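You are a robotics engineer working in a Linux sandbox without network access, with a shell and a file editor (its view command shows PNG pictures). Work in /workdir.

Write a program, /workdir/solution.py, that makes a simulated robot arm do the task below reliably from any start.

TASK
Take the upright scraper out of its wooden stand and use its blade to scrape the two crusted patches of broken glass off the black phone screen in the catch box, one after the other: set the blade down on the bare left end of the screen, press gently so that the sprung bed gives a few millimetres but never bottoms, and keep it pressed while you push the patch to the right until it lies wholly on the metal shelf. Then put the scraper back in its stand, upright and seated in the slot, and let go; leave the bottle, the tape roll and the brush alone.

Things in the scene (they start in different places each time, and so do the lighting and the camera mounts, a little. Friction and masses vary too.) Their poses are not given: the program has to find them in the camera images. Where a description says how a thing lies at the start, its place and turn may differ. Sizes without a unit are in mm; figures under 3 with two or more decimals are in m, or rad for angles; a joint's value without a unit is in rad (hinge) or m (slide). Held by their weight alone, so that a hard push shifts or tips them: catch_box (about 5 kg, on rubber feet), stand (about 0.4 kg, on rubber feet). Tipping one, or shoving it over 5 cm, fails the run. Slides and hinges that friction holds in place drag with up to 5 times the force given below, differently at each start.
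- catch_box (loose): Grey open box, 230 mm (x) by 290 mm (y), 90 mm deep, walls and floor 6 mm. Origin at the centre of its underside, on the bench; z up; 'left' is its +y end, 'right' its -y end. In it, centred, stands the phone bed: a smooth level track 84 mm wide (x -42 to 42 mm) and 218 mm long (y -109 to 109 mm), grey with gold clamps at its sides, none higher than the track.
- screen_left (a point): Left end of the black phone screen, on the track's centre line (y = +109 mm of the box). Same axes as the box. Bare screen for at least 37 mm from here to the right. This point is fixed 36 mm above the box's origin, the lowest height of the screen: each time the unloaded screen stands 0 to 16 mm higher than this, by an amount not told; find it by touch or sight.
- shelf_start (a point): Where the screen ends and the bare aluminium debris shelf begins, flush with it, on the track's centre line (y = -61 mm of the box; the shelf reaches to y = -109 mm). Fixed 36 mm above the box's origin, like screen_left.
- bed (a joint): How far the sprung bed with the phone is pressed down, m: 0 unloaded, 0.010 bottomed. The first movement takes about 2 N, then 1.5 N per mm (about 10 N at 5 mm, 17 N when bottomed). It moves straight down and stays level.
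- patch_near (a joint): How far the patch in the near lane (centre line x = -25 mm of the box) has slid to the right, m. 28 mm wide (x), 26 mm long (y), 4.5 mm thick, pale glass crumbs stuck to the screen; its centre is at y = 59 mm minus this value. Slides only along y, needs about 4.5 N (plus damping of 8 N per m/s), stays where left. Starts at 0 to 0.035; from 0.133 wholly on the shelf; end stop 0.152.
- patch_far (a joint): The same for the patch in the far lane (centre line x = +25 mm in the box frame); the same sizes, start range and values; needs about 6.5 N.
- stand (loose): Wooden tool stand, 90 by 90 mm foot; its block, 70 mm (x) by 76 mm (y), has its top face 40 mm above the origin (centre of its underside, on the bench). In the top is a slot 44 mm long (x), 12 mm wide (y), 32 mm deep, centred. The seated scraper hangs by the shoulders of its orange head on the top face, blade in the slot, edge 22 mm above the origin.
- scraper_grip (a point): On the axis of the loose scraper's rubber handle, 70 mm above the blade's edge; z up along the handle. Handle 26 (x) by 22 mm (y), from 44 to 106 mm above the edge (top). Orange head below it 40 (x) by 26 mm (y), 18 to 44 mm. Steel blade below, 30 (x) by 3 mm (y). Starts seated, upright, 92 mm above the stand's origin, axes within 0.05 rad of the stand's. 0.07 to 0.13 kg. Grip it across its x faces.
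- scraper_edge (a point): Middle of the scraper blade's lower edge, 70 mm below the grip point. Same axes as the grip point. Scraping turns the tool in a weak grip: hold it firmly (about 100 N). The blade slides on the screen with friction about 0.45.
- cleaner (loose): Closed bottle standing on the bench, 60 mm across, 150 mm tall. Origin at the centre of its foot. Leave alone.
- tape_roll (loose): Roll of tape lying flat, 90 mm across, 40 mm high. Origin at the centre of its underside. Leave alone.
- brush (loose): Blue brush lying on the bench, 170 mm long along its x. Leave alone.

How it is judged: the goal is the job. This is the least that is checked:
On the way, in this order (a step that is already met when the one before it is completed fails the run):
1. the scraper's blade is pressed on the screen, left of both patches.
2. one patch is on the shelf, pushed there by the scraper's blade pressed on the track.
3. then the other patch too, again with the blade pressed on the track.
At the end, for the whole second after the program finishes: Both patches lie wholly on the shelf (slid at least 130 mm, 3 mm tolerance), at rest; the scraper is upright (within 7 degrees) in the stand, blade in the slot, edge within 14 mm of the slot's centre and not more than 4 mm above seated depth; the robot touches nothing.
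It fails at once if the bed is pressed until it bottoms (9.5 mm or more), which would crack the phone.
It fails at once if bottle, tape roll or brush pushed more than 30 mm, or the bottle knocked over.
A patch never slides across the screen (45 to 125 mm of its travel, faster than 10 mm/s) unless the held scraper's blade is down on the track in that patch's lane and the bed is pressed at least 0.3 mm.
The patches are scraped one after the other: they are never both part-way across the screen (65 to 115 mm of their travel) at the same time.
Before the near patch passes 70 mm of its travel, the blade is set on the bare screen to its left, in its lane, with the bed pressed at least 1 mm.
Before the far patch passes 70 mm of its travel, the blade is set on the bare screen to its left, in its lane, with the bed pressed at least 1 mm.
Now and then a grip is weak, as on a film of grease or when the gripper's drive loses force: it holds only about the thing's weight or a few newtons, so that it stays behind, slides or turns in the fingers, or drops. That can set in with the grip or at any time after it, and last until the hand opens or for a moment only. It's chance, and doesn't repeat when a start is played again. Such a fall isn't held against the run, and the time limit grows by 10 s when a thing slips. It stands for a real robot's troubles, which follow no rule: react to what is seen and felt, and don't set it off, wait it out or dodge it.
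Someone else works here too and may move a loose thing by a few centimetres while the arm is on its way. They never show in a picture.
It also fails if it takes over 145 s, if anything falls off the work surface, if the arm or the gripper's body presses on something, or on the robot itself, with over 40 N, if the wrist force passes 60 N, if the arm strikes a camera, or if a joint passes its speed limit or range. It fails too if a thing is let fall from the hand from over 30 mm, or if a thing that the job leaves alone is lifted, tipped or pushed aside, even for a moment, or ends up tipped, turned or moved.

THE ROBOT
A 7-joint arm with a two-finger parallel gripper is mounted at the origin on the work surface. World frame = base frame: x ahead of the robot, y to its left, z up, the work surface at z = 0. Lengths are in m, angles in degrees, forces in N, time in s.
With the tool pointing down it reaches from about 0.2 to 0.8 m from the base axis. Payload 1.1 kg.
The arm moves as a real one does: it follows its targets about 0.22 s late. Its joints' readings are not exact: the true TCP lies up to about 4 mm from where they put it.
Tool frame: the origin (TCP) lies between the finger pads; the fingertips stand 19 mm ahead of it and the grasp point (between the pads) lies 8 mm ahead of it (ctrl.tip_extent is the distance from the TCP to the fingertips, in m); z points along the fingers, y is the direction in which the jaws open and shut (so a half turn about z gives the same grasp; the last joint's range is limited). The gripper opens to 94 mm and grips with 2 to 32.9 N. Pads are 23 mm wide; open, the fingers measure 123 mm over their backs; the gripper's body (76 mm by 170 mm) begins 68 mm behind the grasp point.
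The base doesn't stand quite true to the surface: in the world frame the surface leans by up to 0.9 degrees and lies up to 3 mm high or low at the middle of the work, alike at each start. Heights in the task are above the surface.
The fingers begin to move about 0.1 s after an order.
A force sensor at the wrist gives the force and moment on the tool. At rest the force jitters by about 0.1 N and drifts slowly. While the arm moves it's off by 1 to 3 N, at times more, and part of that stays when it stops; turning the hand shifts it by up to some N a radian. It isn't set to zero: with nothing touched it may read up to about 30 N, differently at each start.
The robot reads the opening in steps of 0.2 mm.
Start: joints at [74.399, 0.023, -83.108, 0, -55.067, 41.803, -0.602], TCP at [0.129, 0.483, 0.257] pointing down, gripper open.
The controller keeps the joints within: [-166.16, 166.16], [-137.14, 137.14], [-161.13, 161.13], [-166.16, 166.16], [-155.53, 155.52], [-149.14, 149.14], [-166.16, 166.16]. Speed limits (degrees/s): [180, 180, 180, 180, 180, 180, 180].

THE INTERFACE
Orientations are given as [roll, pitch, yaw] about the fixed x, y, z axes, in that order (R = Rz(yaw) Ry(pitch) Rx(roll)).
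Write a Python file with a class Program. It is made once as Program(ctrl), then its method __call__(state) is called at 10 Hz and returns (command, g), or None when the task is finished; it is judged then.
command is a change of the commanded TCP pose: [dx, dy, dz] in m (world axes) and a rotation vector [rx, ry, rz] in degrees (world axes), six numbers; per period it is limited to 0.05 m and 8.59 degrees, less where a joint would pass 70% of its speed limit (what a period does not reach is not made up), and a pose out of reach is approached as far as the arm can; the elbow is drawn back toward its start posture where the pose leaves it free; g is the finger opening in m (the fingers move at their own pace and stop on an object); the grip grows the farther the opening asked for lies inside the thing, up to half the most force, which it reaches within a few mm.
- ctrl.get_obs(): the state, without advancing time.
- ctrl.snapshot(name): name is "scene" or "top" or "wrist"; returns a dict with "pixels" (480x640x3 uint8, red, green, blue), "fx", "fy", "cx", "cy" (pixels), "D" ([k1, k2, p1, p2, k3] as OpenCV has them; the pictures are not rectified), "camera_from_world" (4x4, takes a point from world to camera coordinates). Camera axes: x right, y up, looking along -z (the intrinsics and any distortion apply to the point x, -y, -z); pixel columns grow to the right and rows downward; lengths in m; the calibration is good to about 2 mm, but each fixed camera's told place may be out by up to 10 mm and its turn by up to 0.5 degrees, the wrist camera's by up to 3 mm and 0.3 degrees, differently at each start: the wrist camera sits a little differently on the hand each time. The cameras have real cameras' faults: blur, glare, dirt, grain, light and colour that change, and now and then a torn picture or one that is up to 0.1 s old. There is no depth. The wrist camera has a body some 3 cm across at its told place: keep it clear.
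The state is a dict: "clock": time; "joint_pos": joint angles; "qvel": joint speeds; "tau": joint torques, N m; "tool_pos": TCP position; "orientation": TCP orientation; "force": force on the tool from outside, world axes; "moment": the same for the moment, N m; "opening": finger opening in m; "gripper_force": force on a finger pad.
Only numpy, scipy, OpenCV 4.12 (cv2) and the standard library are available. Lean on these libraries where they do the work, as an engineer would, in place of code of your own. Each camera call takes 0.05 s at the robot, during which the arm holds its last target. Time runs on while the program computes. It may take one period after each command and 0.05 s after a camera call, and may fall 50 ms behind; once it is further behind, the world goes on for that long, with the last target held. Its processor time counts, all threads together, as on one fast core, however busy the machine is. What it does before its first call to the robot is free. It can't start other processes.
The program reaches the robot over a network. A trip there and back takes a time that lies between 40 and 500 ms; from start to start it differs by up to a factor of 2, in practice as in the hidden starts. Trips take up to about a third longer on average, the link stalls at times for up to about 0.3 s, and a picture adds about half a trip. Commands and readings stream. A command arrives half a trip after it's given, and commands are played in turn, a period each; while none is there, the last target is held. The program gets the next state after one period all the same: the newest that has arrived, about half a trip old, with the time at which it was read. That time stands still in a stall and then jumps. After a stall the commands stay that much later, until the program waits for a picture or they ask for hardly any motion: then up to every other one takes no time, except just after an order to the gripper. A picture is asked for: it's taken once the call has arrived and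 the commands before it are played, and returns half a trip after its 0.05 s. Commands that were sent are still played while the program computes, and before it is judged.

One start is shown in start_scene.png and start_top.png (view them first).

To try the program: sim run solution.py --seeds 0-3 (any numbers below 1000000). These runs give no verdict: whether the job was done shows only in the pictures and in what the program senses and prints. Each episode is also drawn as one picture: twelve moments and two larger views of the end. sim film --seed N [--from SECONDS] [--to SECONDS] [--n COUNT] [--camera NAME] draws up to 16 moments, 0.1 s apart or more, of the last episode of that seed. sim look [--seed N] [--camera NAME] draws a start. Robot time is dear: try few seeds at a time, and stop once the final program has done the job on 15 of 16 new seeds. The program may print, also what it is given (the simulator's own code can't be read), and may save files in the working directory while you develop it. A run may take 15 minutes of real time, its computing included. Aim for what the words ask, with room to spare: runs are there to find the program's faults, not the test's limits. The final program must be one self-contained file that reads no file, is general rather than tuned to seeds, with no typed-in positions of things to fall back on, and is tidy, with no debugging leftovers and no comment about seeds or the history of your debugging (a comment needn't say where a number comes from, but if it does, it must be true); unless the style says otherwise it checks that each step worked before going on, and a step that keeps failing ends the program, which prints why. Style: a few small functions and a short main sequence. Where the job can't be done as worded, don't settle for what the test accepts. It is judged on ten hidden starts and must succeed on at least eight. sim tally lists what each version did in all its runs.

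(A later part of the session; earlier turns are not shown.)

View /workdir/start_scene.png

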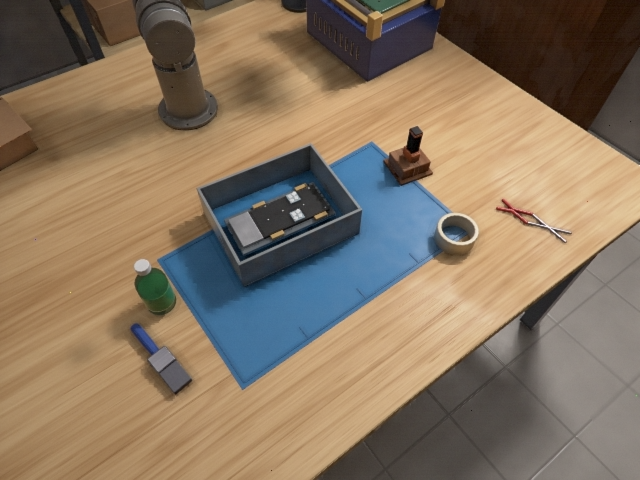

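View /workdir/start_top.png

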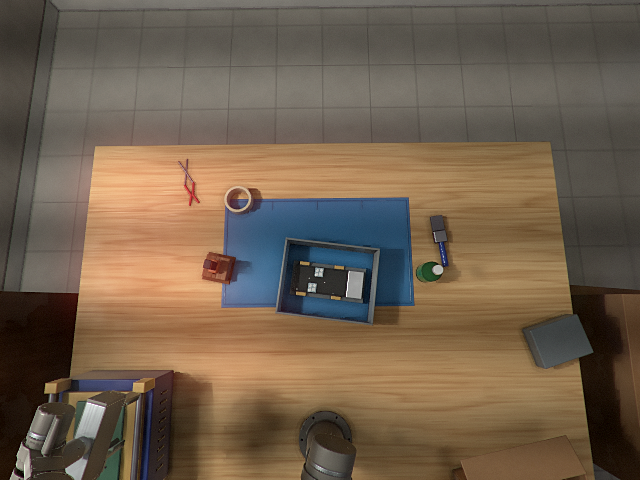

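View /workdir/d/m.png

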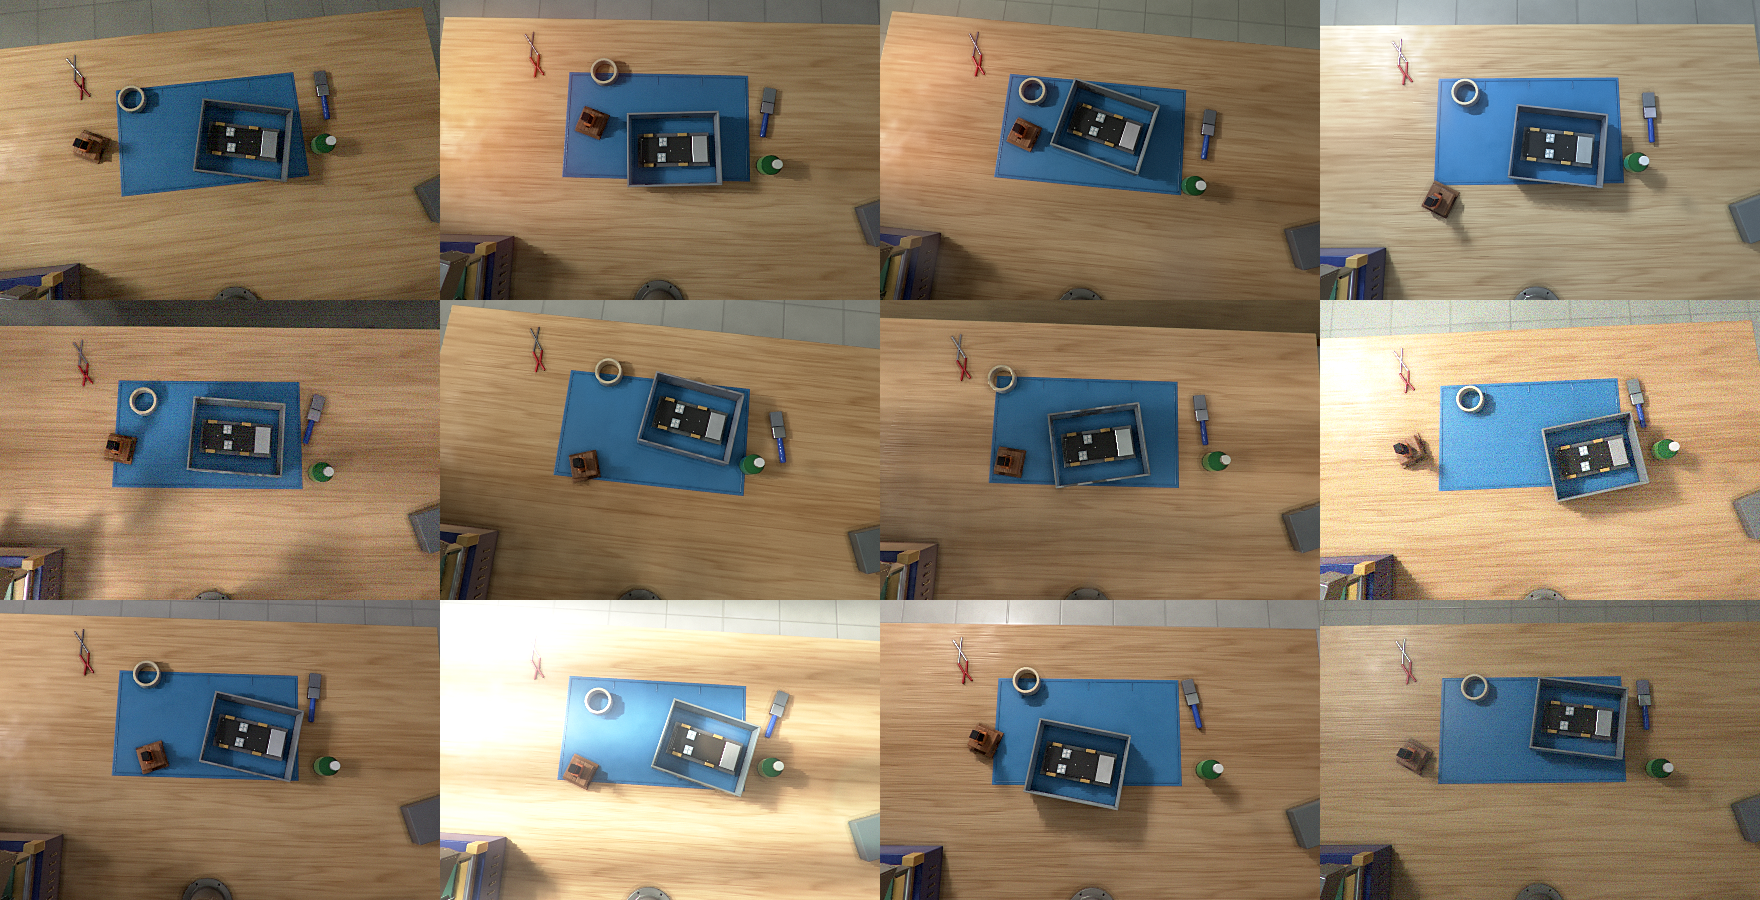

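```bash
cd /workdir; cat > p0.py <<'E'
import numpy as np, pickle
np.set_printoptions(precision=4,suppress=True,linewidth=150)
class Program:
    def __init__(s,c):
        s.c=c; s.n=0
        print([a for a in dir(c) if not a.startswith('_')], c.tip_extent)
    def __call__(s,st):
        if s.n==0:
            print(st)
            for n in ('top','scene','wrist'):
                p=s.c.snapshot(n); print(n,{k:v for k,v in p.items() if k!='pixels'}); print(np.linalg.inv(p['camera_from_world'])); print(s.c.get_obs()['clock'])
        s.n+=1
        if s.n>2: return None
        return np.zeros(6),0.094
E
sim run p0.py --seeds 0
```

```text
seed 0: ran (3.53 s)
  peaks (forces smoothed over 0.04 s; joint_speed as a share of its limit): {'wrist_N': 0.02, 'joint_speed': 0.0}
  printed:
    ['PlanningError', 'get_obs', 'snapshot', 'tip_extent'] 0.019
    {'clock': 0.0, 'joint_pos': array([ 74.3981,   0.0562, -83.1658,   0.005 , -55.0797,  41.8028,  -0.6013]), 'qvel': array([-0.1212, -0.0555, -0.114 , -0.0057,  0.0939,  0.2337,  0.03  ]), 'tau': array([  0.0945, -15.7681,  20.5795,  -0.4193,   1.3581,  -0.0046,   0.0229]), 'tool_pos': array([0.1293, 0.4826, 0.2567]), 'orientation': array([ 179.9939,   -0.1044, -105.    ]), 'force': array([ 2.4178,  4.6563, -7.7999]), 'moment': array([ 0.1966, -0.0188,  0.0485]), 'gripper_force': 0.0, 'opening': 0.094068}
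    top {'fx': 366.73, 'fy': 366.79, 'cx': 320.78, 'cy': 231.74, 'D': array([-0.0328,  0.0366, -0.0002,  0.    , -0.0126]), 'camera_from_world': array([[-0.029 , -0.9996,  0.002 , -0.0055],
           [ 0.978 , -0.028 ,  0.2069, -0.6269],
           [-0.2067,  0.008 ,  0.9784, -1.0938],
           [ 0.    ,  0.    ,  0.    ,  1.    ]])}
    [[-0.029   0.978  -0.2067  0.3868]
     [-0.9996 -0.028   0.008  -0.0143]
     [ 0.002   0.2069  0.9784  1.1998]
     [ 0.      0.      0.      1.    ]]
    0.4167
    scene {'fx': 500.2, 'fy': 500.2, 'cx': 316.6, 'cy': 238.5, 'D': array([0.069, 0.   , 0.   , 0.   , 0.   ]), 'camera_from_world': array([[ 0.6081,  0.7939,  0.0035, -0.363 ],
           [-0.6678,  0.5091,  0.5431,  0.3657],
           [ 0.4294, -0.3325,  0.8397, -1.3918],
           [ 0.    ,  0.    ,  0.    ,  1.    ]])}
    [[ 0.6081 -0.6678  0.4294  1.0625]
     [ 0.7939  0.5091 -0.3325 -0.3608]
     [ 0.0035  0.5431  0.8397  0.9713]
     [ 0.      0.      0.      1.    ]]
    1.0
    wrist {'fx': 428.82666666666665, 'fy': 431.72, 'cx': 319.5, 'cy': 239.5, 'D': array([-0.0654,  0.06  ,  0.    ,  0.    ,  0.    ]), 'camera_from_world': array([[ 0.9661, -0.2582,  0.0006,  0.0016],
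           [ 0.2456,  0.9183, -0.3104, -0.4351],
           [ 0.0796,  0.3   ,  0.9506, -0.553 ],
           [ 0.    ,  0.    ,  0.    ,  1.    ]])}
    [[ 0.9661  0.2456  0.0796  0.1493]
     [-0.2582  0.9183  0.3     0.5659]
     [ 0.0006 -0.3104  0.9506  0.3906]
     [ 0.      0.      0.      1.    ]]
    1.65
seed 0 drawn, picture: /workdir/pics/film_1_0.png
1 run
```

```bash
cd /workdir; cat > p1.py <<'E'
import numpy as np, pickle, time
from scipy.spatial.transform import Rotation as Ro
np.set_printoptions(precision=4,suppress=True,linewidth=150)
def down(yaw): return Ro.from_euler('xyz',[180,0,yaw],degrees=True)
class Program:
    def __init__(s,c):
        s.c=c; s.gen=None; s.g=.094; s.log=[]; s.pics=[]
    def __call__(s,st):
        s.st=st; s.log.append(st)
        if s.gen is None:
            s.p=st['tool_pos'].copy(); s.R=Ro.from_euler('xyz',st['orientation'],degrees=True); s.gen=s.main()
        return next(s.gen,None)
    def move(s,p,R,v=.25):
        p0,R0=s.p,s.R; rv=(R*R0.inv()).as_rotvec(); n=int(max(np.linalg.norm(p-p0)/v,np.linalg.norm(rv)/.8)*15)+2
        for i in range(1,n+1):
            u=i/n; u=u*u*(3-2*u); q=p0+u*(p-p0); Q=Ro.from_rotvec(rv*u)*R0
            c=np.r_[q-s.p,(Q*s.R.inv()).as_rotvec(degrees=True)]; s.p,s.R=q,Q
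            yield c,s.g
        for i in range(8): yield np.zeros(6),s.g
        print(s.st['clock'],s.st['tool_pos']-s.p,s.st['orientation'],s.st['joint_pos'],s.st['force'])
    def snap(s,n):
        p=s.c.snapshot(n); p['name']=n; p['st']=s.c.get_obs(); s.pics.append(p)
    def main(s):
        s.snap('top'); s.snap('scene')
        yield from s.move(np.array([.42,.27,.27]),down(-90)); s.snap('wrist')
        yield from s.move(np.array([.48,-.04,.25]),down(-90)); s.snap('wrist')
        pickle.dump((s.pics,s.log),open(f'd/p1_{time.time():.2f}.pkl','wb'))
E
sim run p1.py --seeds 2,5,9,11 ; ls d
```

```text
seed 2: ran (9.81 s)
  peaks (forces smoothed over 0.04 s; joint_speed as a share of its limit): {'wrist_N': 0.43, 'joint_speed': 0.21}
  printed:
    4.175 [-0.0003  0.      0.0008] [-179.9573    0.0327  -90.0405] [ 32.1436  -0.2288 -81.7566   0.005  -55.5135  42.9051 -57.8152] [-0.4322 -1.4    -6.6061]
    7.625 [-0.0003  0.0009  0.0008] [179.9971   0.0876 -90.0254] [ -5.3525  -2.9143 -86.612    0.0875 -56.0445  40.2688 -95.3174] [-0.0946 -1.4146 -6.6397]
seed 5: ran (9.35 s)
  peaks (forces smoothed over 0.04 s; joint_speed as a share of its limit): {'wrist_N': 0.43, 'joint_speed': 0.21}
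  printed:
    4.0667 [ 0.0001 -0.      0.0008] [-179.9547    0.0342  -90.014 ] [ 32.1204  -0.1921 -81.7227   0.0049 -55.4916  42.9212 -57.8649] [ 0.5165 -5.7871 -0.8804]
    7.3917 [-0.0001  0.0005  0.0008] [-179.9954    0.0865  -89.9973] [ -5.3944  -2.8772 -86.5735   0.087  -56.0205  40.2868 -95.3875] [ 0.6281 -5.9829 -1.366 ]
seed 9: ran (10.07 s)
  peaks (forces smoothed over 0.04 s; joint_speed as a share of its limit): {'wrist_N': 0.42, 'joint_speed': 0.21}
  printed:
    4.2417 [-0.0005  0.0001  0.0008] [-179.9595    0.0313  -90.0609] [ 32.1644  -0.2559 -81.784    0.0049 -55.5277  42.8932 -57.774 ] [-2.4263 -1.1589 -3.4406]
    7.7583 [-0.0005  0.0012  0.0007] [179.9961   0.0868 -90.0393] [ -5.3203  -2.9393 -86.6366   0.0866 -56.057   40.2576 -95.2715] [-2.4191 -0.9993 -3.5978]
seed 11: ran (9.43 s)
  peaks (forces smoothed over 0.04 s; joint_speed as a share of its limit): {'wrist_N': 0.43, 'joint_speed': 0.21}
  printed:
    4.0 [-0.     -0.      0.0008] [-179.9573    0.0325  -90.022 ] [ 32.1254  -0.2012 -81.7327   0.0048 -55.4975  42.9176 -57.8519] [-3.1697  2.2403 -2.6263]
    7.3917 [-0.0001  0.0009  0.0008] [-179.9941    0.1251  -89.9999] [ -5.3878  -2.8855 -86.582    0.1259 -56.0269  40.2825 -95.3741] [-3.3085  2.4841 -2.8501]
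seed 2 drawn, picture: /workdir/pics/film_5_2.png
seed 5 drawn, picture: /workdir/pics/film_5_5.png
seed 9 drawn, picture: /workdir/pics/film_5_9.png
seed 11 drawn, picture: /workdir/pics/film_5_11.png
4 run
look_top_10.png
look_top_11.png
look_top_12.png
look_top_13.png
look_top_2.png
look_top_3.png
look_top_4.png
look_top_5.png
look_top_6.png
look_top_7.png
look_top_8.png
look_top_9.png
m.png
p1_1799215177.41.pkl
p1_1799215179.22.pkl
p1_1799215179.25.pkl
p1_1799215179.53.pkl
```

```bash
cd /workdir; python3 -c "
import cv2,numpy as np,pickle,glob
r=[]
for f in sorted(glob.glob('d/p1_*')):
    p,l=pickle.load(open(f,'rb')); r.append(np.vstack([p[i]['pixels'][...,::-1] for i in (2,3)]))
cv2.imwrite('d/m.png',np.hstack(r[:2]));cv2.imwrite('d/m2.png',np.hstack(r[2:]))"
```

View /workdir/d/m.png

View /workdir/d/m2.png

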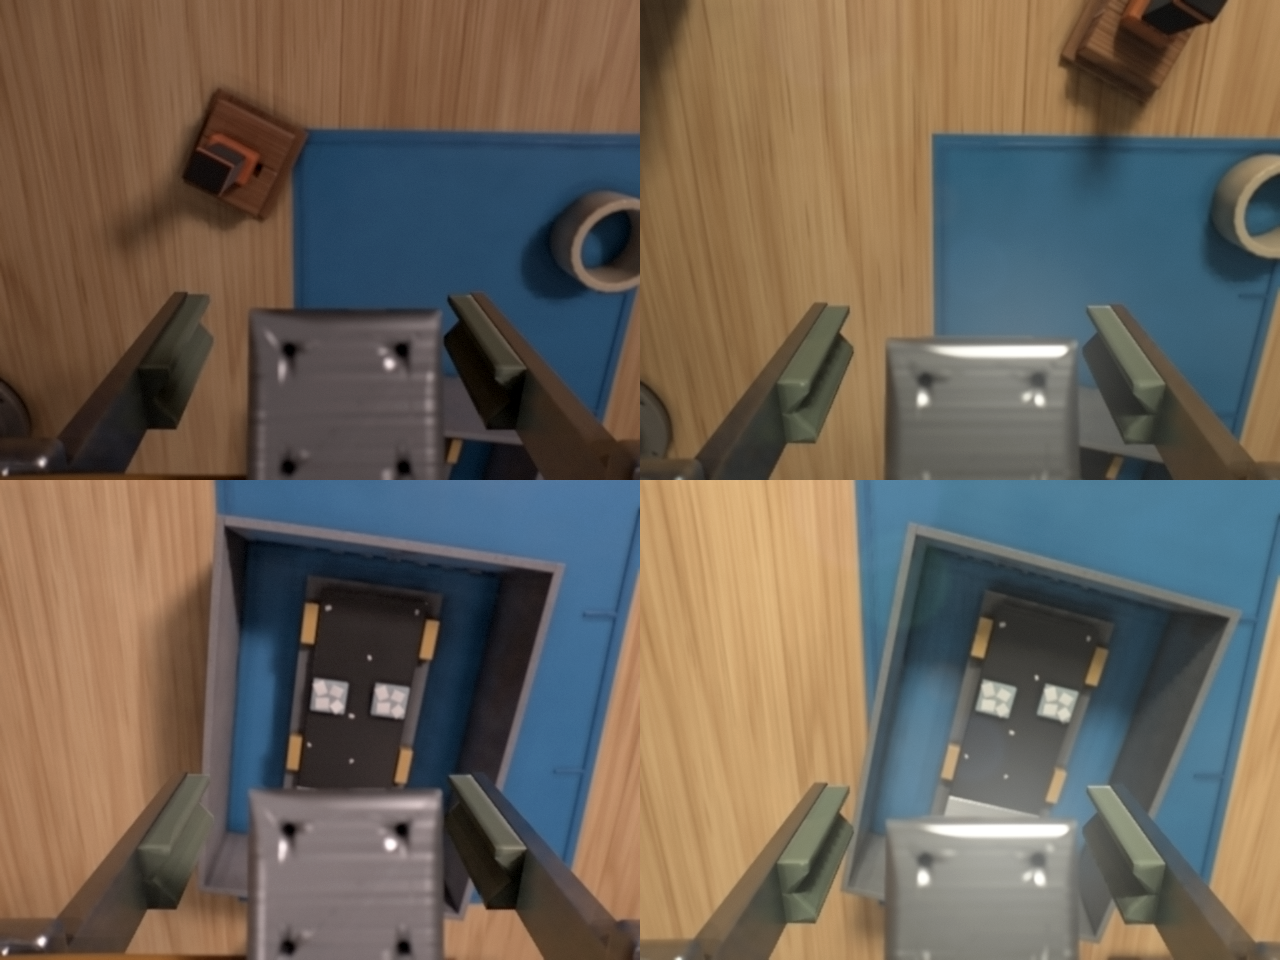

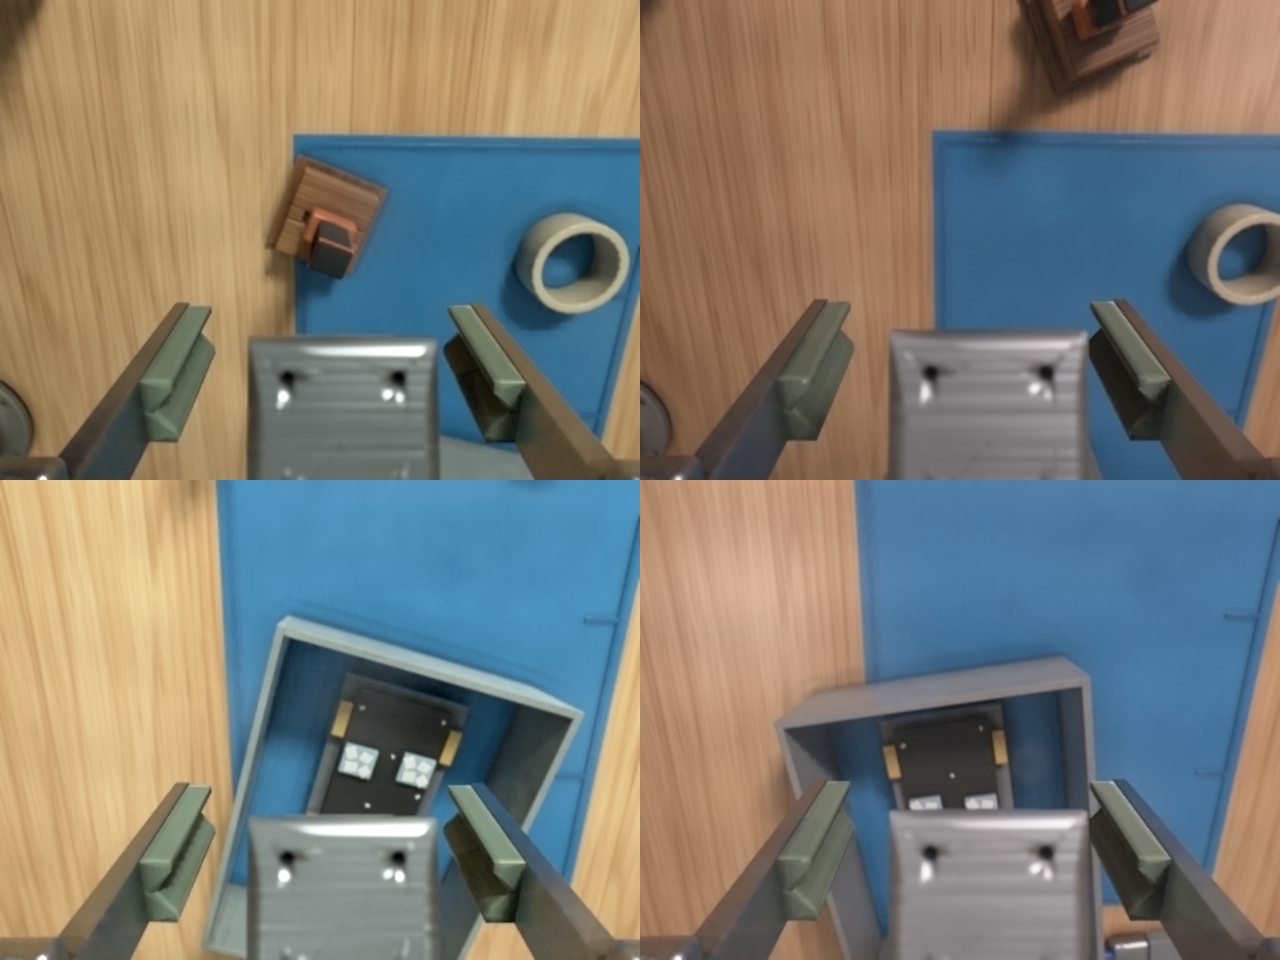

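```bash
cd /workdir; time (for s in $(seq 14 49); do f=$(sim look --seed $s --camera top | awk '{print $2}'); mv $f d/look_top_$s.png; done)
cat > vis0.py <<'E'
import numpy as np, cv2
from scipy.spatial.transform import Rotation
def pose(p=(0,0,0),rot=None):
    T=np.eye(4); T[:3,3]=p
    if rot is not None: T[:3,:3]=rot.as_matrix()
    return T
def level(x,y,z,yaw): return pose((x,y,z),Rotation.from_euler('z',yaw))
class View:
    def __init__(s,shot):
        K=np.array([[shot['fx'],0,shot['cx']],[0,shot['fy'],shot['cy']],[0,0,1.]])
        s.rgb=cv2.undistort(shot['pixels'],K,np.array(shot['D'],float)).astype(np.float32)
        T=np.array(shot['camera_from_world']); s.P=K@np.diag([1,-1,-1])@T[:3]; s.eye=np.linalg.inv(T)[:3,3]
    def plan(s,frame,lo,hi,step):
        G=np.array([[step,0,lo[0]],[0,step,lo[1]],[0,0,0],[0,0,1]])
        size=tuple(np.round((np.array(hi)-lo)/step).astype(int)+1)
        return cv2.warpPerspective(s.rgb,s.P@frame@G,size,flags=cv2.INTER_LINEAR|cv2.WARP_INVERSE_MAP)
E
python3 -c "
from vis0 import *
import pickle,glob
p,l=pickle.load(open(sorted(glob.glob('d/p1_*'))[0],'rb')); sh=p[0]
for f in sorted(glob.glob('d/p1_*')):
    print(np.linalg.inv(pickle.load(open(f,'rb'))[0][0]['camera_from_world'])[:3].round(3))
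o=[]
for s in range(2,50):
    sh['pixels']=cv2.imread(f'd/look_top_{s}.png')[...,::-1].copy()
    o.append(View(sh).plan(level(0,0,.04,0),(.15,-.4),(.85,.6),.004)[...,::-1])
cv2.imwrite('d/m.png',np.vstack([np.hstack(o[i*12:i*12+12]) for i in range(4)]))"
```

View /workdir/d/m.png

```text
[[-0.019  0.979 -0.204  0.376]
 [-1.    -0.014  0.024  0.008]
 [ 0.021  0.204  0.979  1.208]]
[[-0.109  0.971 -0.212  0.379]
 [-0.994 -0.106  0.028  0.013]
 [ 0.005  0.214  0.977  1.227]]
[[ 0.064  0.977 -0.205  0.371]
 [-0.998  0.063 -0.009 -0.012]
 [ 0.004  0.205  0.979  1.23 ]]
[[-0.048  0.975 -0.217  0.379]
 [-0.999 -0.047  0.01  -0.002]
 [ 0.     0.217  0.976  1.224]]

real	4m3.658s
user	0m2.837s
sys	0m1.344s
[ WARN:0@2.528] global loadsave.cpp:1063 imwrite_ Unsupported depth image for selected encoder is fallbacked to CV_8U.
```

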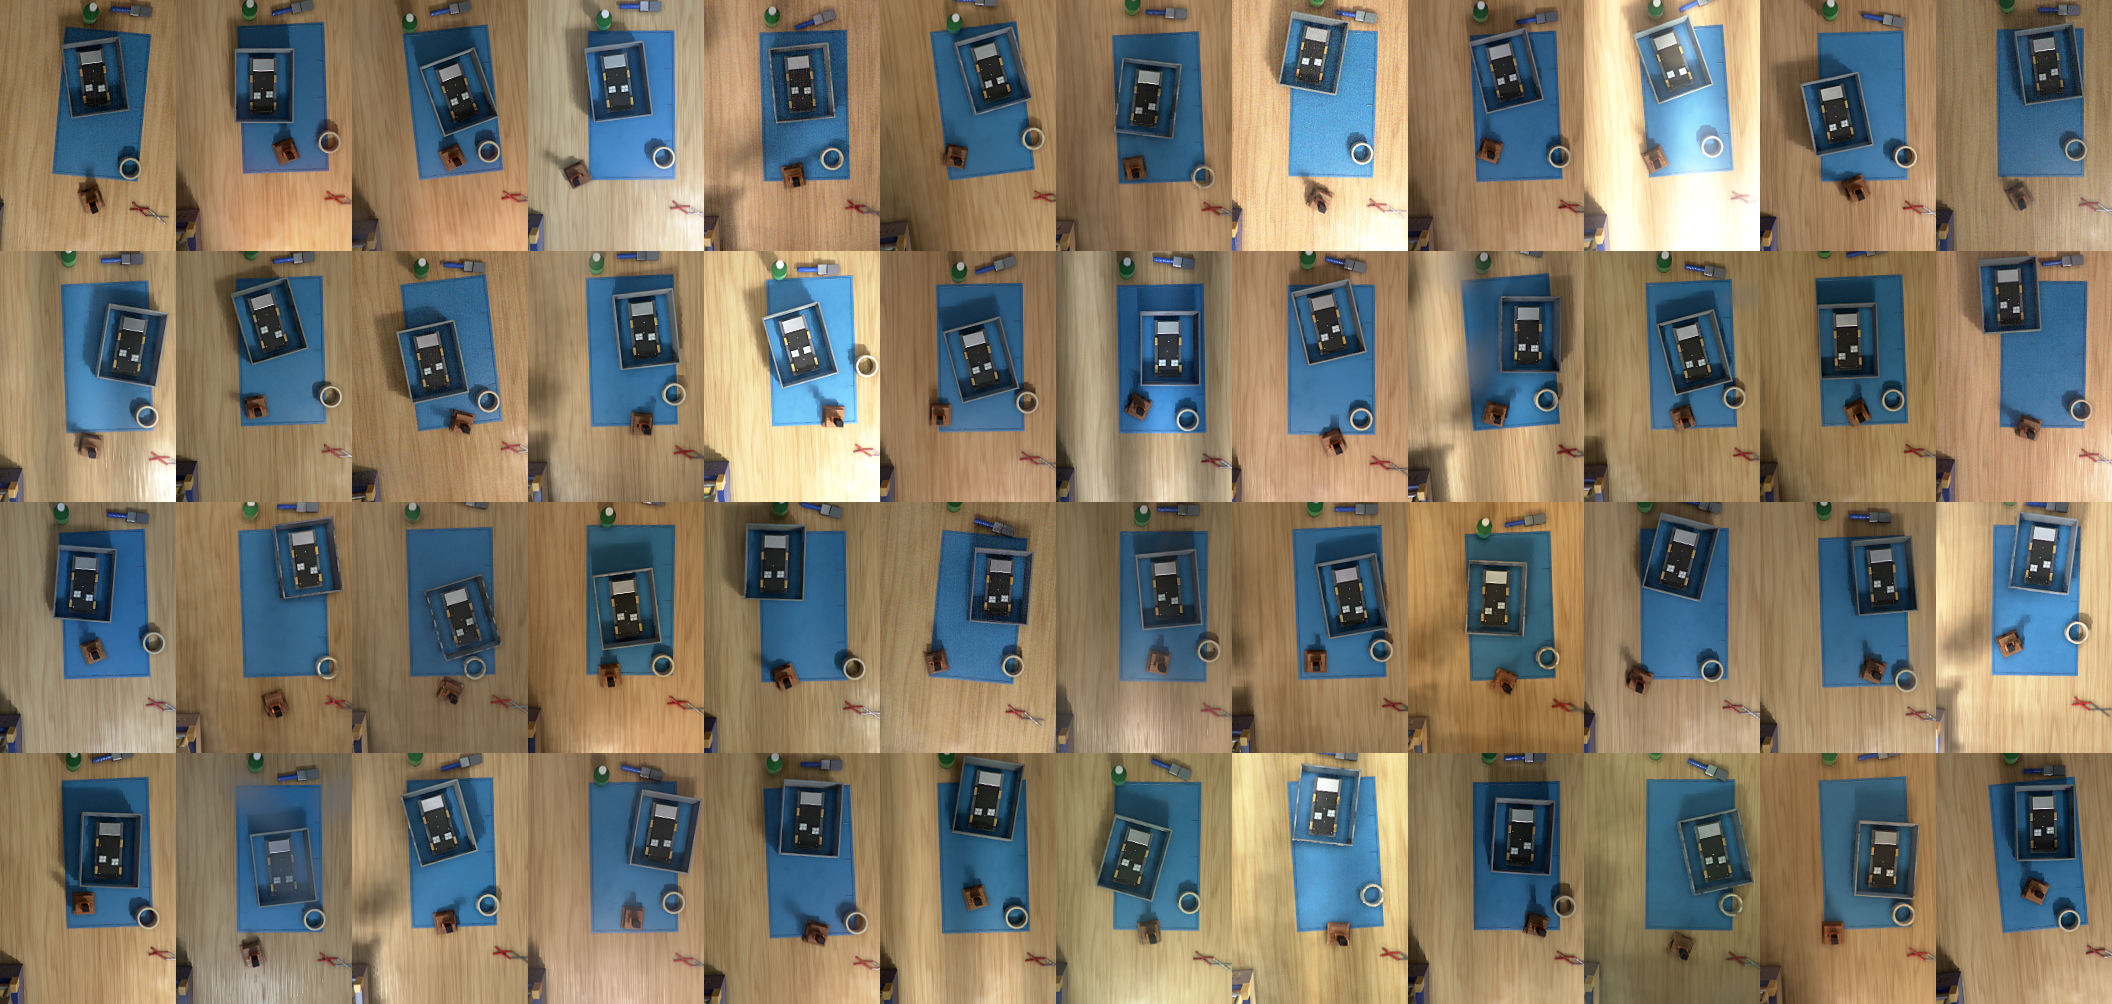

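```bash
cd /workdir; cat >> vis0.py <<'E'
def paint(rects,lo,hi,step,ground):
    img=np.empty((*(np.round((np.array(hi)-lo)/step).astype(int)+1)[::-1],3),np.float32); img[:]=ground
    for x0,x1,y0,y1,c in rects:
        a,b=np.round((np.array([[x0,y0],[x1,y1]])-lo)/step).astype(int)
        cv2.rectangle(img,a,b,c,-1)
    return img
def spot_box(v):
    step,lo,hi=.004,np.array([-.072,-.128]),np.array([.072,.128])
    t=paint([(-.042,.042,-.061,.109,(40,40,40)),(-.040,.040,-.109,-.061,(190,190,190)),(-.037,-.013,.03,.054,(170,170,170)),(.013,.037,.03,.054,(170,170,170))],lo,hi,step,(40,90,130))
    t=cv2.GaussianBlur(t,None,1); best=[]
    for yaw in np.radians(np.arange(-60,61,4)):
        F=level(.5,0,.044,yaw); 
        _,sc,_,at=cv2.minMaxLoc(cv2.matchTemplate(v.plan(F,(-.4,-.5),(.4,.5),step),t,cv2.TM_CCOEFF_NORMED))
        xy=F@np.r_[np.array(at)*step+(-.4,-.5)-lo,0,1]; best.append((sc,*xy[:2],yaw))
    return max(best)
def spot_stand(v,box):
    step,lo=.004,np.array([.1,-.7])
    L=np.log(cv2.GaussianBlur(v.plan(level(0,0,.04,0),lo,(.9,.7),step),None,1)+10)
    red,dark=L[...,0]-L[...,1],-L[...,1]
    def blob(f):
        inner=cv2.blur(f,(15,15)); ring=[np.roll(cv2.blur(f,(7,7)),np.round(22*np.array([np.cos(a),np.sin(a)])).astype(int),(0,1)) for a in np.arange(8)*np.pi/4]
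        return inner-np.sort(ring,axis=0)[-3]
    sc=np.minimum(2*blob(red),blob(dark))
    y,x=np.indices(sc.shape)*step+lo[::-1,None,None]
    sc[(np.hypot(x,y)<.25)|(np.hypot(x,y)>.8)|(np.hypot(x-box[0],y-box[1])<.15)]=0
    i=np.unravel_index(sc.argmax(),sc.shape); b=sc[i]; sc[np.hypot(x-x[i],y-y[i])<.08]=0
    return b,x[i],y[i],sc.max()
E
python3 -c "
from vis0 import *
import pickle,glob,time
p,l=pickle.load(open(sorted(glob.glob('d/p1_*'))[0],'rb')); sh=p[0]
o=[]
for s in range(2,50):
    sh['pixels']=cv2.imread(f'd/look_top_{s}.png')[...,::-1].copy(); v=View(sh); t=time.process_time()
    b=spot_box(v); st=spot_stand(v,b[1:3]); print(s,np.round(b,3),np.round(st,3),round(time.process_time()-t,2))
    im=v.plan(level(0,0,.04,0),(.15,-.4),(.85,.6),.004)[...,::-1].astype('u1').copy()
    for q in (b[1:3],st[1:3]): cv2.circle(im,((np.array(q)-(.15,-.4))/.004).astype(int),3,(0,255,0),-1)
    o.append(im)
cv2.imwrite('d/m.png',np.vstack([np.hstack(o[i*12:i*12+12]) for i in range(4)]))"
```

View /workdir/d/m.png

```text
2 [ 0.725  0.524 -0.088 -0.14 ] [0.455 0.508 0.384 0.298] 0.64
3 [ 0.716  0.496 -0.056  0.   ] [0.958 0.584 0.184 0.236] 0.5
4 [ 0.663  0.569 -0.034 -0.349] [0.869 0.548 0.212 0.12 ] 0.49
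5 [ 0.601  0.506 -0.074 -0.14 ] [0.348 0.344 0.288 0.255] 0.49
6 [ 0.682  0.535 -0.07  -0.14 ] [0.38  0.512 0.292 0.14 ] 0.51
7 [ 0.793  0.592 -0.114 -0.279] [0.7   0.464 0.216 0.222] 0.5
8 [ 0.764  0.513 -0.007  0.07 ] [0.624 0.464 0.268 0.175] 0.5
9 [ 0.607  0.473 -0.182  0.209] [0.298 0.504 0.388 0.294] 0.5
10 [ 0.697  0.538 -0.115 -0.279] [0.836 0.476 0.184 0.129] 0.51
11 [ 0.674  0.503 -0.154 -0.349] [0.369 0.404 0.236 0.21 ] 0.49
12 [ 0.763  0.454  0.055 -0.209] [0.439 0.524 0.348 0.22 ] 0.51
13 [ 0.707  0.594 -0.138 -0.14 ] [ 0.248  0.504 -0.012  0.116] 0.5
14 [ 0.617  0.669 -0.025  0.209] [0.223 0.512 0.372 0.109] 0.5
15 [ 0.613  0.516 -0.117 -0.279] [0.821 0.464 0.208 0.252] 0.49
16 [ 0.615  0.467  0.036 -0.209] [0.407 0.592 0.28  0.225] 0.49
17 [ 0.617  0.613 -0.089 -0.14 ] [0.392 0.612 0.28  0.241] 0.45
18 [ 0.63   0.529 -0.029 -0.279] [0.617 0.656 0.216 0.287] 0.38
19 [ 0.713  0.547  0.032 -0.279] [0.357 0.376 0.24  0.191] 0.4
20 [ 0.699  0.596 -0.004  0.   ] [0.955 0.464 0.208 0.212] 0.42
21 [ 0.64   0.53  -0.113 -0.279] [0.461 0.556 0.36  0.222] 0.36
22 [ 0.725  0.628 -0.064  0.   ] [0.69  0.516 0.236 0.188] 0.43
23 [ 0.753  0.581  0.006 -0.279] [0.892 0.548 0.24  0.177] 0.33
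24 [ 0.671  0.497 -0.04  -0.07 ] [0.908 0.54  0.228 0.294] 0.44
25 [ 0.702  0.441 -0.216 -0.07 ] [0.182 0.516 0.304 0.127] 0.34
26 [ 0.69   0.485 -0.069  0.07 ] [0.753 0.512 0.176 0.352] 0.33
27 [ 0.724  0.666 -0.173 -0.14 ] [0.4   0.536 0.408 0.173] 0.32
28 [ 0.727  0.587  0.058 -0.279] [0.365 0.544 0.348 0.136] 0.35
29 [ 0.71   0.54   0.023 -0.14 ] [0.519 0.472 0.284 0.124] 0.33
30 [ 0.747  0.432 -0.156  0.   ] [0.563 0.468 0.292 0.294] 0.33
31 [ 0.702  0.624 -0.059  0.07 ] [0.396 0.376 0.224 0.389] 0.32
32 [ 0.721  0.593 -0.051 -0.07 ] [0.348 0.572 0.224 0.234] 0.31
33 [ 0.682  0.622 -0.021 -0.14 ] [0.789 0.476 0.22  0.229] 0.32
34 [ 0.726  0.496 -0.016  0.   ] [0.413 0.54  0.312 0.261] 0.34
35 [ 0.675  0.529 -0.175  0.279] [0.522 0.372 0.308 0.308] 0.32
36 [ 0.646  0.641 -0.102 -0.07 ] [0.883 0.592 0.252 0.359] 0.32
37 [ 0.744  0.571 -0.188  0.14 ] [0.617 0.464 0.152 0.187] 0.33
38 [ 0.667  0.585 -0.014  0.07 ] [0.748 0.472 0.208 0.338] 0.34
39 [ 0.672  0.573  0.058 -0.14 ] [0.374 0.452 0.392 0.236] 0.33
40 [ 0.715  0.492 -0.114 -0.279] [0.443 0.524 0.268 0.158] 0.32
41 [ 0.781  0.685 -0.083  0.14 ] [0.487 0.56  0.24  0.234] 0.3
42 [ 0.715  0.57  -0.135  0.07 ] [0.466 0.596 0.316 0.158] 0.31
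43 [ 0.782  0.574 -0.212  0.14 ] [0.838 0.516 0.156 0.145] 0.34
44 [0.633 0.459 0.013 0.279] [0.204 0.508 0.156 0.171] 0.35
45 [ 0.776  0.521 -0.191  0.07 ] [0.405 0.564 0.324 0.162] 0.35
46 [ 0.686  0.604 -0.064  0.   ] [0.55  0.668 0.284 0.305] 0.33
47 [ 0.779  0.665 -0.011 -0.209] [0.352 0.54  0.36  0.101] 0.32
48 [0.737 0.647 0.026 0.07 ] [0.52  0.428 0.308 0.202] 0.33
49 [ 0.671  0.58  -0.12   0.   ] [0.914 0.528 0.128 0.18 ] 0.32
```

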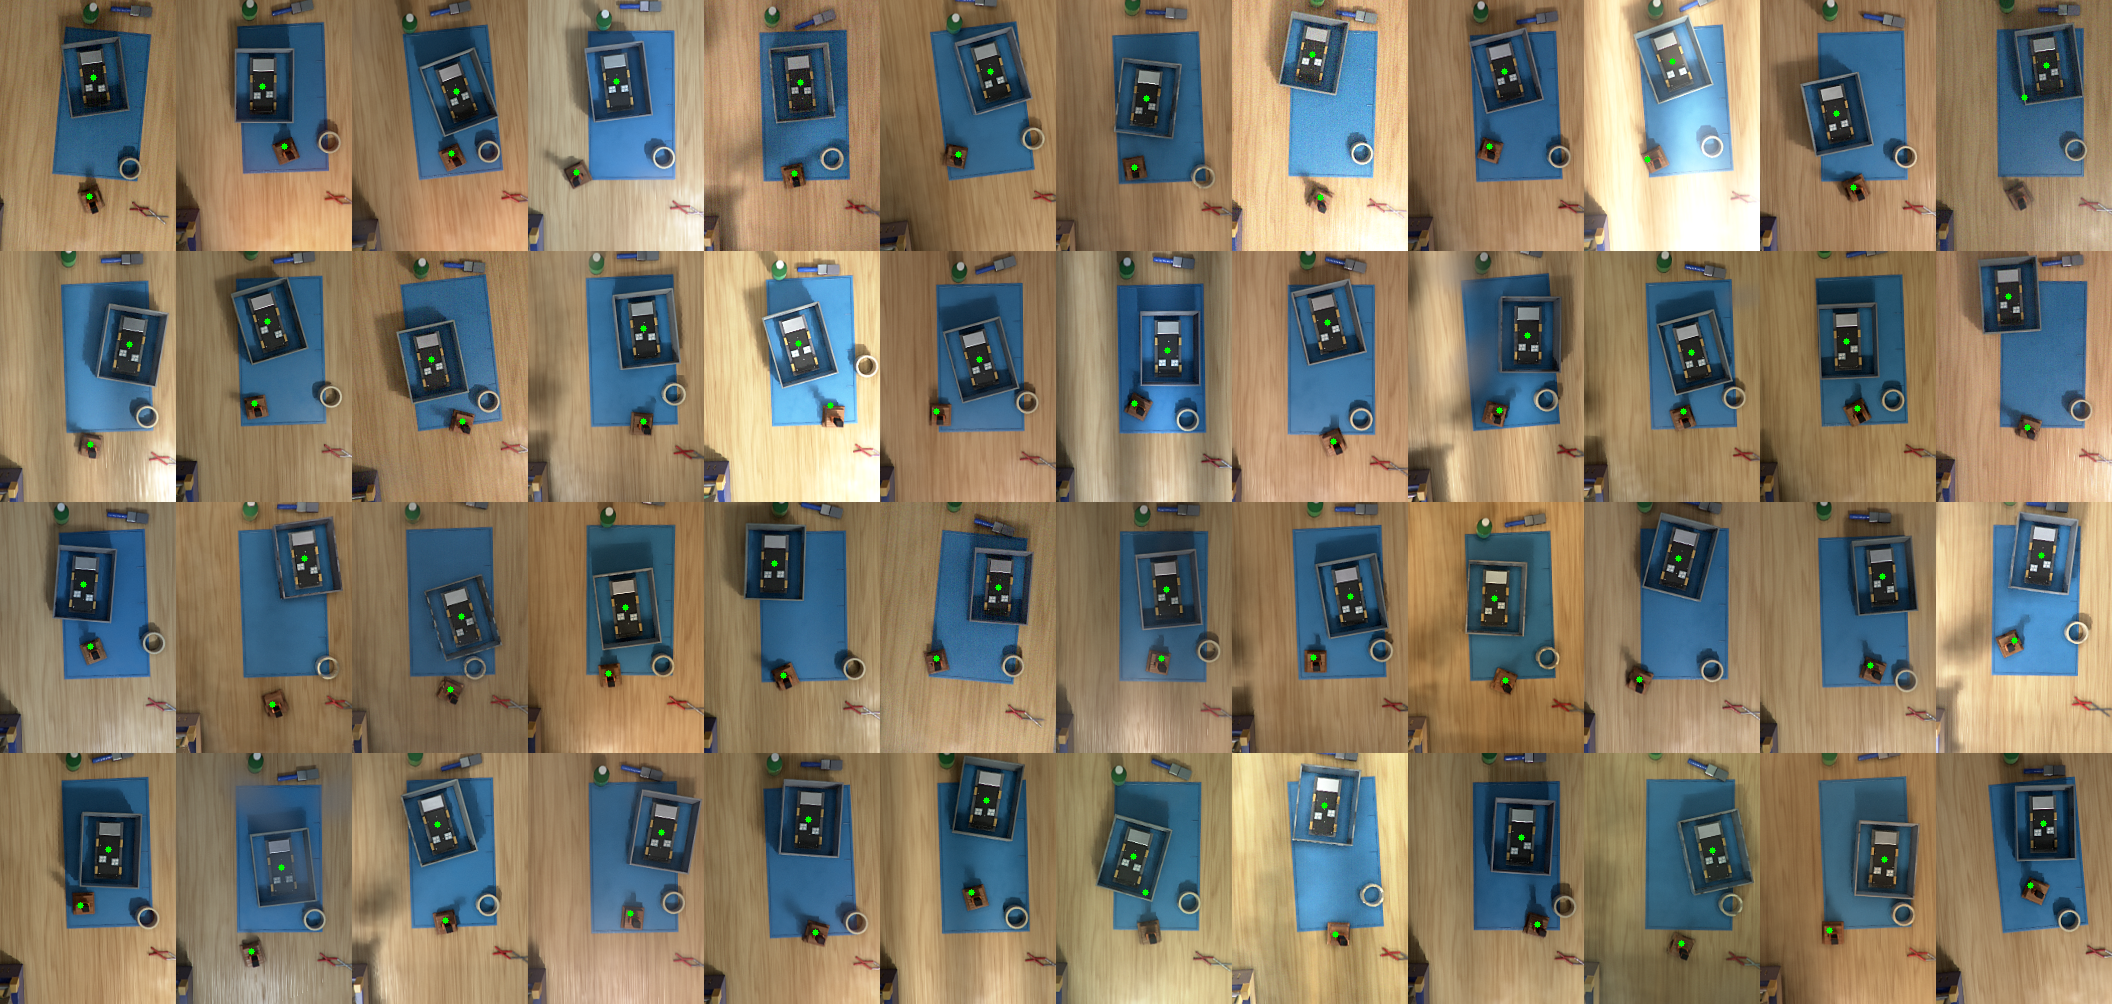

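```bash
cd /workdir; python3 - <<'E'
s=open('vis0.py').read().replace("(np.hypot(x-box[0],y-box[1])<.15)","(np.hypot(x-box[0],y-box[1])<.19)")
open('vis0.py','w').write(s)
p=open('p1.py').read(); p=p[:p.index('    def main')]
open('p2.py','w').write(s+p+'''    def main(s):
        s.snap('top'); s.snap('scene'); v=View(s.pics[0]); b=spot_box(v); t=spot_stand(v,b[1:3]); print(b,t)
        yield from s.move(np.array([t[1],t[2]-.03,.26]),down(-90)); s.snap('wrist')
        yield from s.move(np.array([t[1],t[2]-.03,.18]),down(-90)); s.snap('wrist')
        yield from s.move(np.array([t[1],t[2]+.0,.18]),down(-90)); s.snap('wrist')
        B=level(b[1],b[2],0,b[3])
        yield from s.move((B@[0,-.07,.26,1])[:3],down(-90+np.degrees(b[3]))); s.snap('wrist')
        yield from s.move((B@[0,-.02,.18,1])[:3],down(-90+np.degrees(b[3]))); s.snap('wrist')
        pickle.dump((s.pics,s.log),open(f'd/p2_{time.time():.2f}.pkl','wb'))
''')
E
sim run p2.py --seeds 13,44,39,3 | grep -v '^    [0-9]'
python3 -c "
import cv2,numpy as np,pickle,glob
r=[]
for f in sorted(glob.glob('d/p2_*')):
    p,l=pickle.load(open(f,'rb')); r.append(np.hstack([p[i]['pixels'][:340,100:540,::-1] for i in (2,3,4,5,6)]))
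cv2.imwrite('d/m.png',np.vstack(r))"
```

View /workdir/d/m.png

```text
seed 13: ran (18.7 s, 0.1 s of it while the program computed)
  peaks (forces smoothed over 0.04 s; joint_speed as a share of its limit): {'wrist_N': 0.92, 'joint_speed': 0.18}; upsets: ['catch_box was moved 32 mm at 12.5 s']
  printed:
    (0.7141063809394836, np.float64(0.5992837086664948), np.float64(-0.12705410341042345), np.float64(-0.13962634015954636)) (np.float32(0.116270244), np.float64(0.676), np.float64(0.19600000000000006), np.float32(0.07836914))
seed 44: ran (16.61 s, 0.13 s of it while the program computed)
  peaks (forces smoothed over 0.04 s; joint_speed as a share of its limit): {'wrist_N': 0.71, 'joint_speed': 0.18}
  printed:
    (0.6305762529373169, np.float64(0.47690196690211084), np.float64(0.022505129793200962), np.float64(0.2792526803190927)) (np.float32(0.18156672), np.float64(0.668), np.float64(0.17200000000000004), np.float32(0.11285438))
seed 39: ran (17.13 s, 0.09 s of it while the program computed)
  peaks (forces smoothed over 0.04 s; joint_speed as a share of its limit): {'wrist_N': 0.88, 'joint_speed': 0.2}
  printed:
    (0.660749614238739, np.float64(0.576245307135871), np.float64(0.053913385534176045), np.float64(-0.13962634015954636)) (np.float32(0.36943465), np.float64(0.45199999999999996), np.float64(0.3920000000000001), np.float32(0.09223986))
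seed 3: ran (17.77 s, 0.1 s of it while the program computed)
  peaks (forces smoothed over 0.04 s; joint_speed as a share of its limit): {'wrist_N': 0.91, 'joint_speed': 0.19}; upsets: ['catch_box was moved 25 mm at 7.2 s']
  printed:
    (0.7219057083129883, np.float64(0.4868292341456078), np.float64(-0.04101866559029896), np.float64(0.06981317007977318)) (np.float32(0.9425874), np.float64(0.5640000000000001), np.float64(0.20800000000000007), np.float32(0.2172623))
seed 3 drawn, picture: /workdir/pics/film_9_3.png
seed 13 drawn, picture: /workdir/pics/film_9_13.png
seed 39 drawn, picture: /workdir/pics/film_9_39.png
seed 44 drawn, picture: /workdir/pics/film_9_44.png
4 run
```

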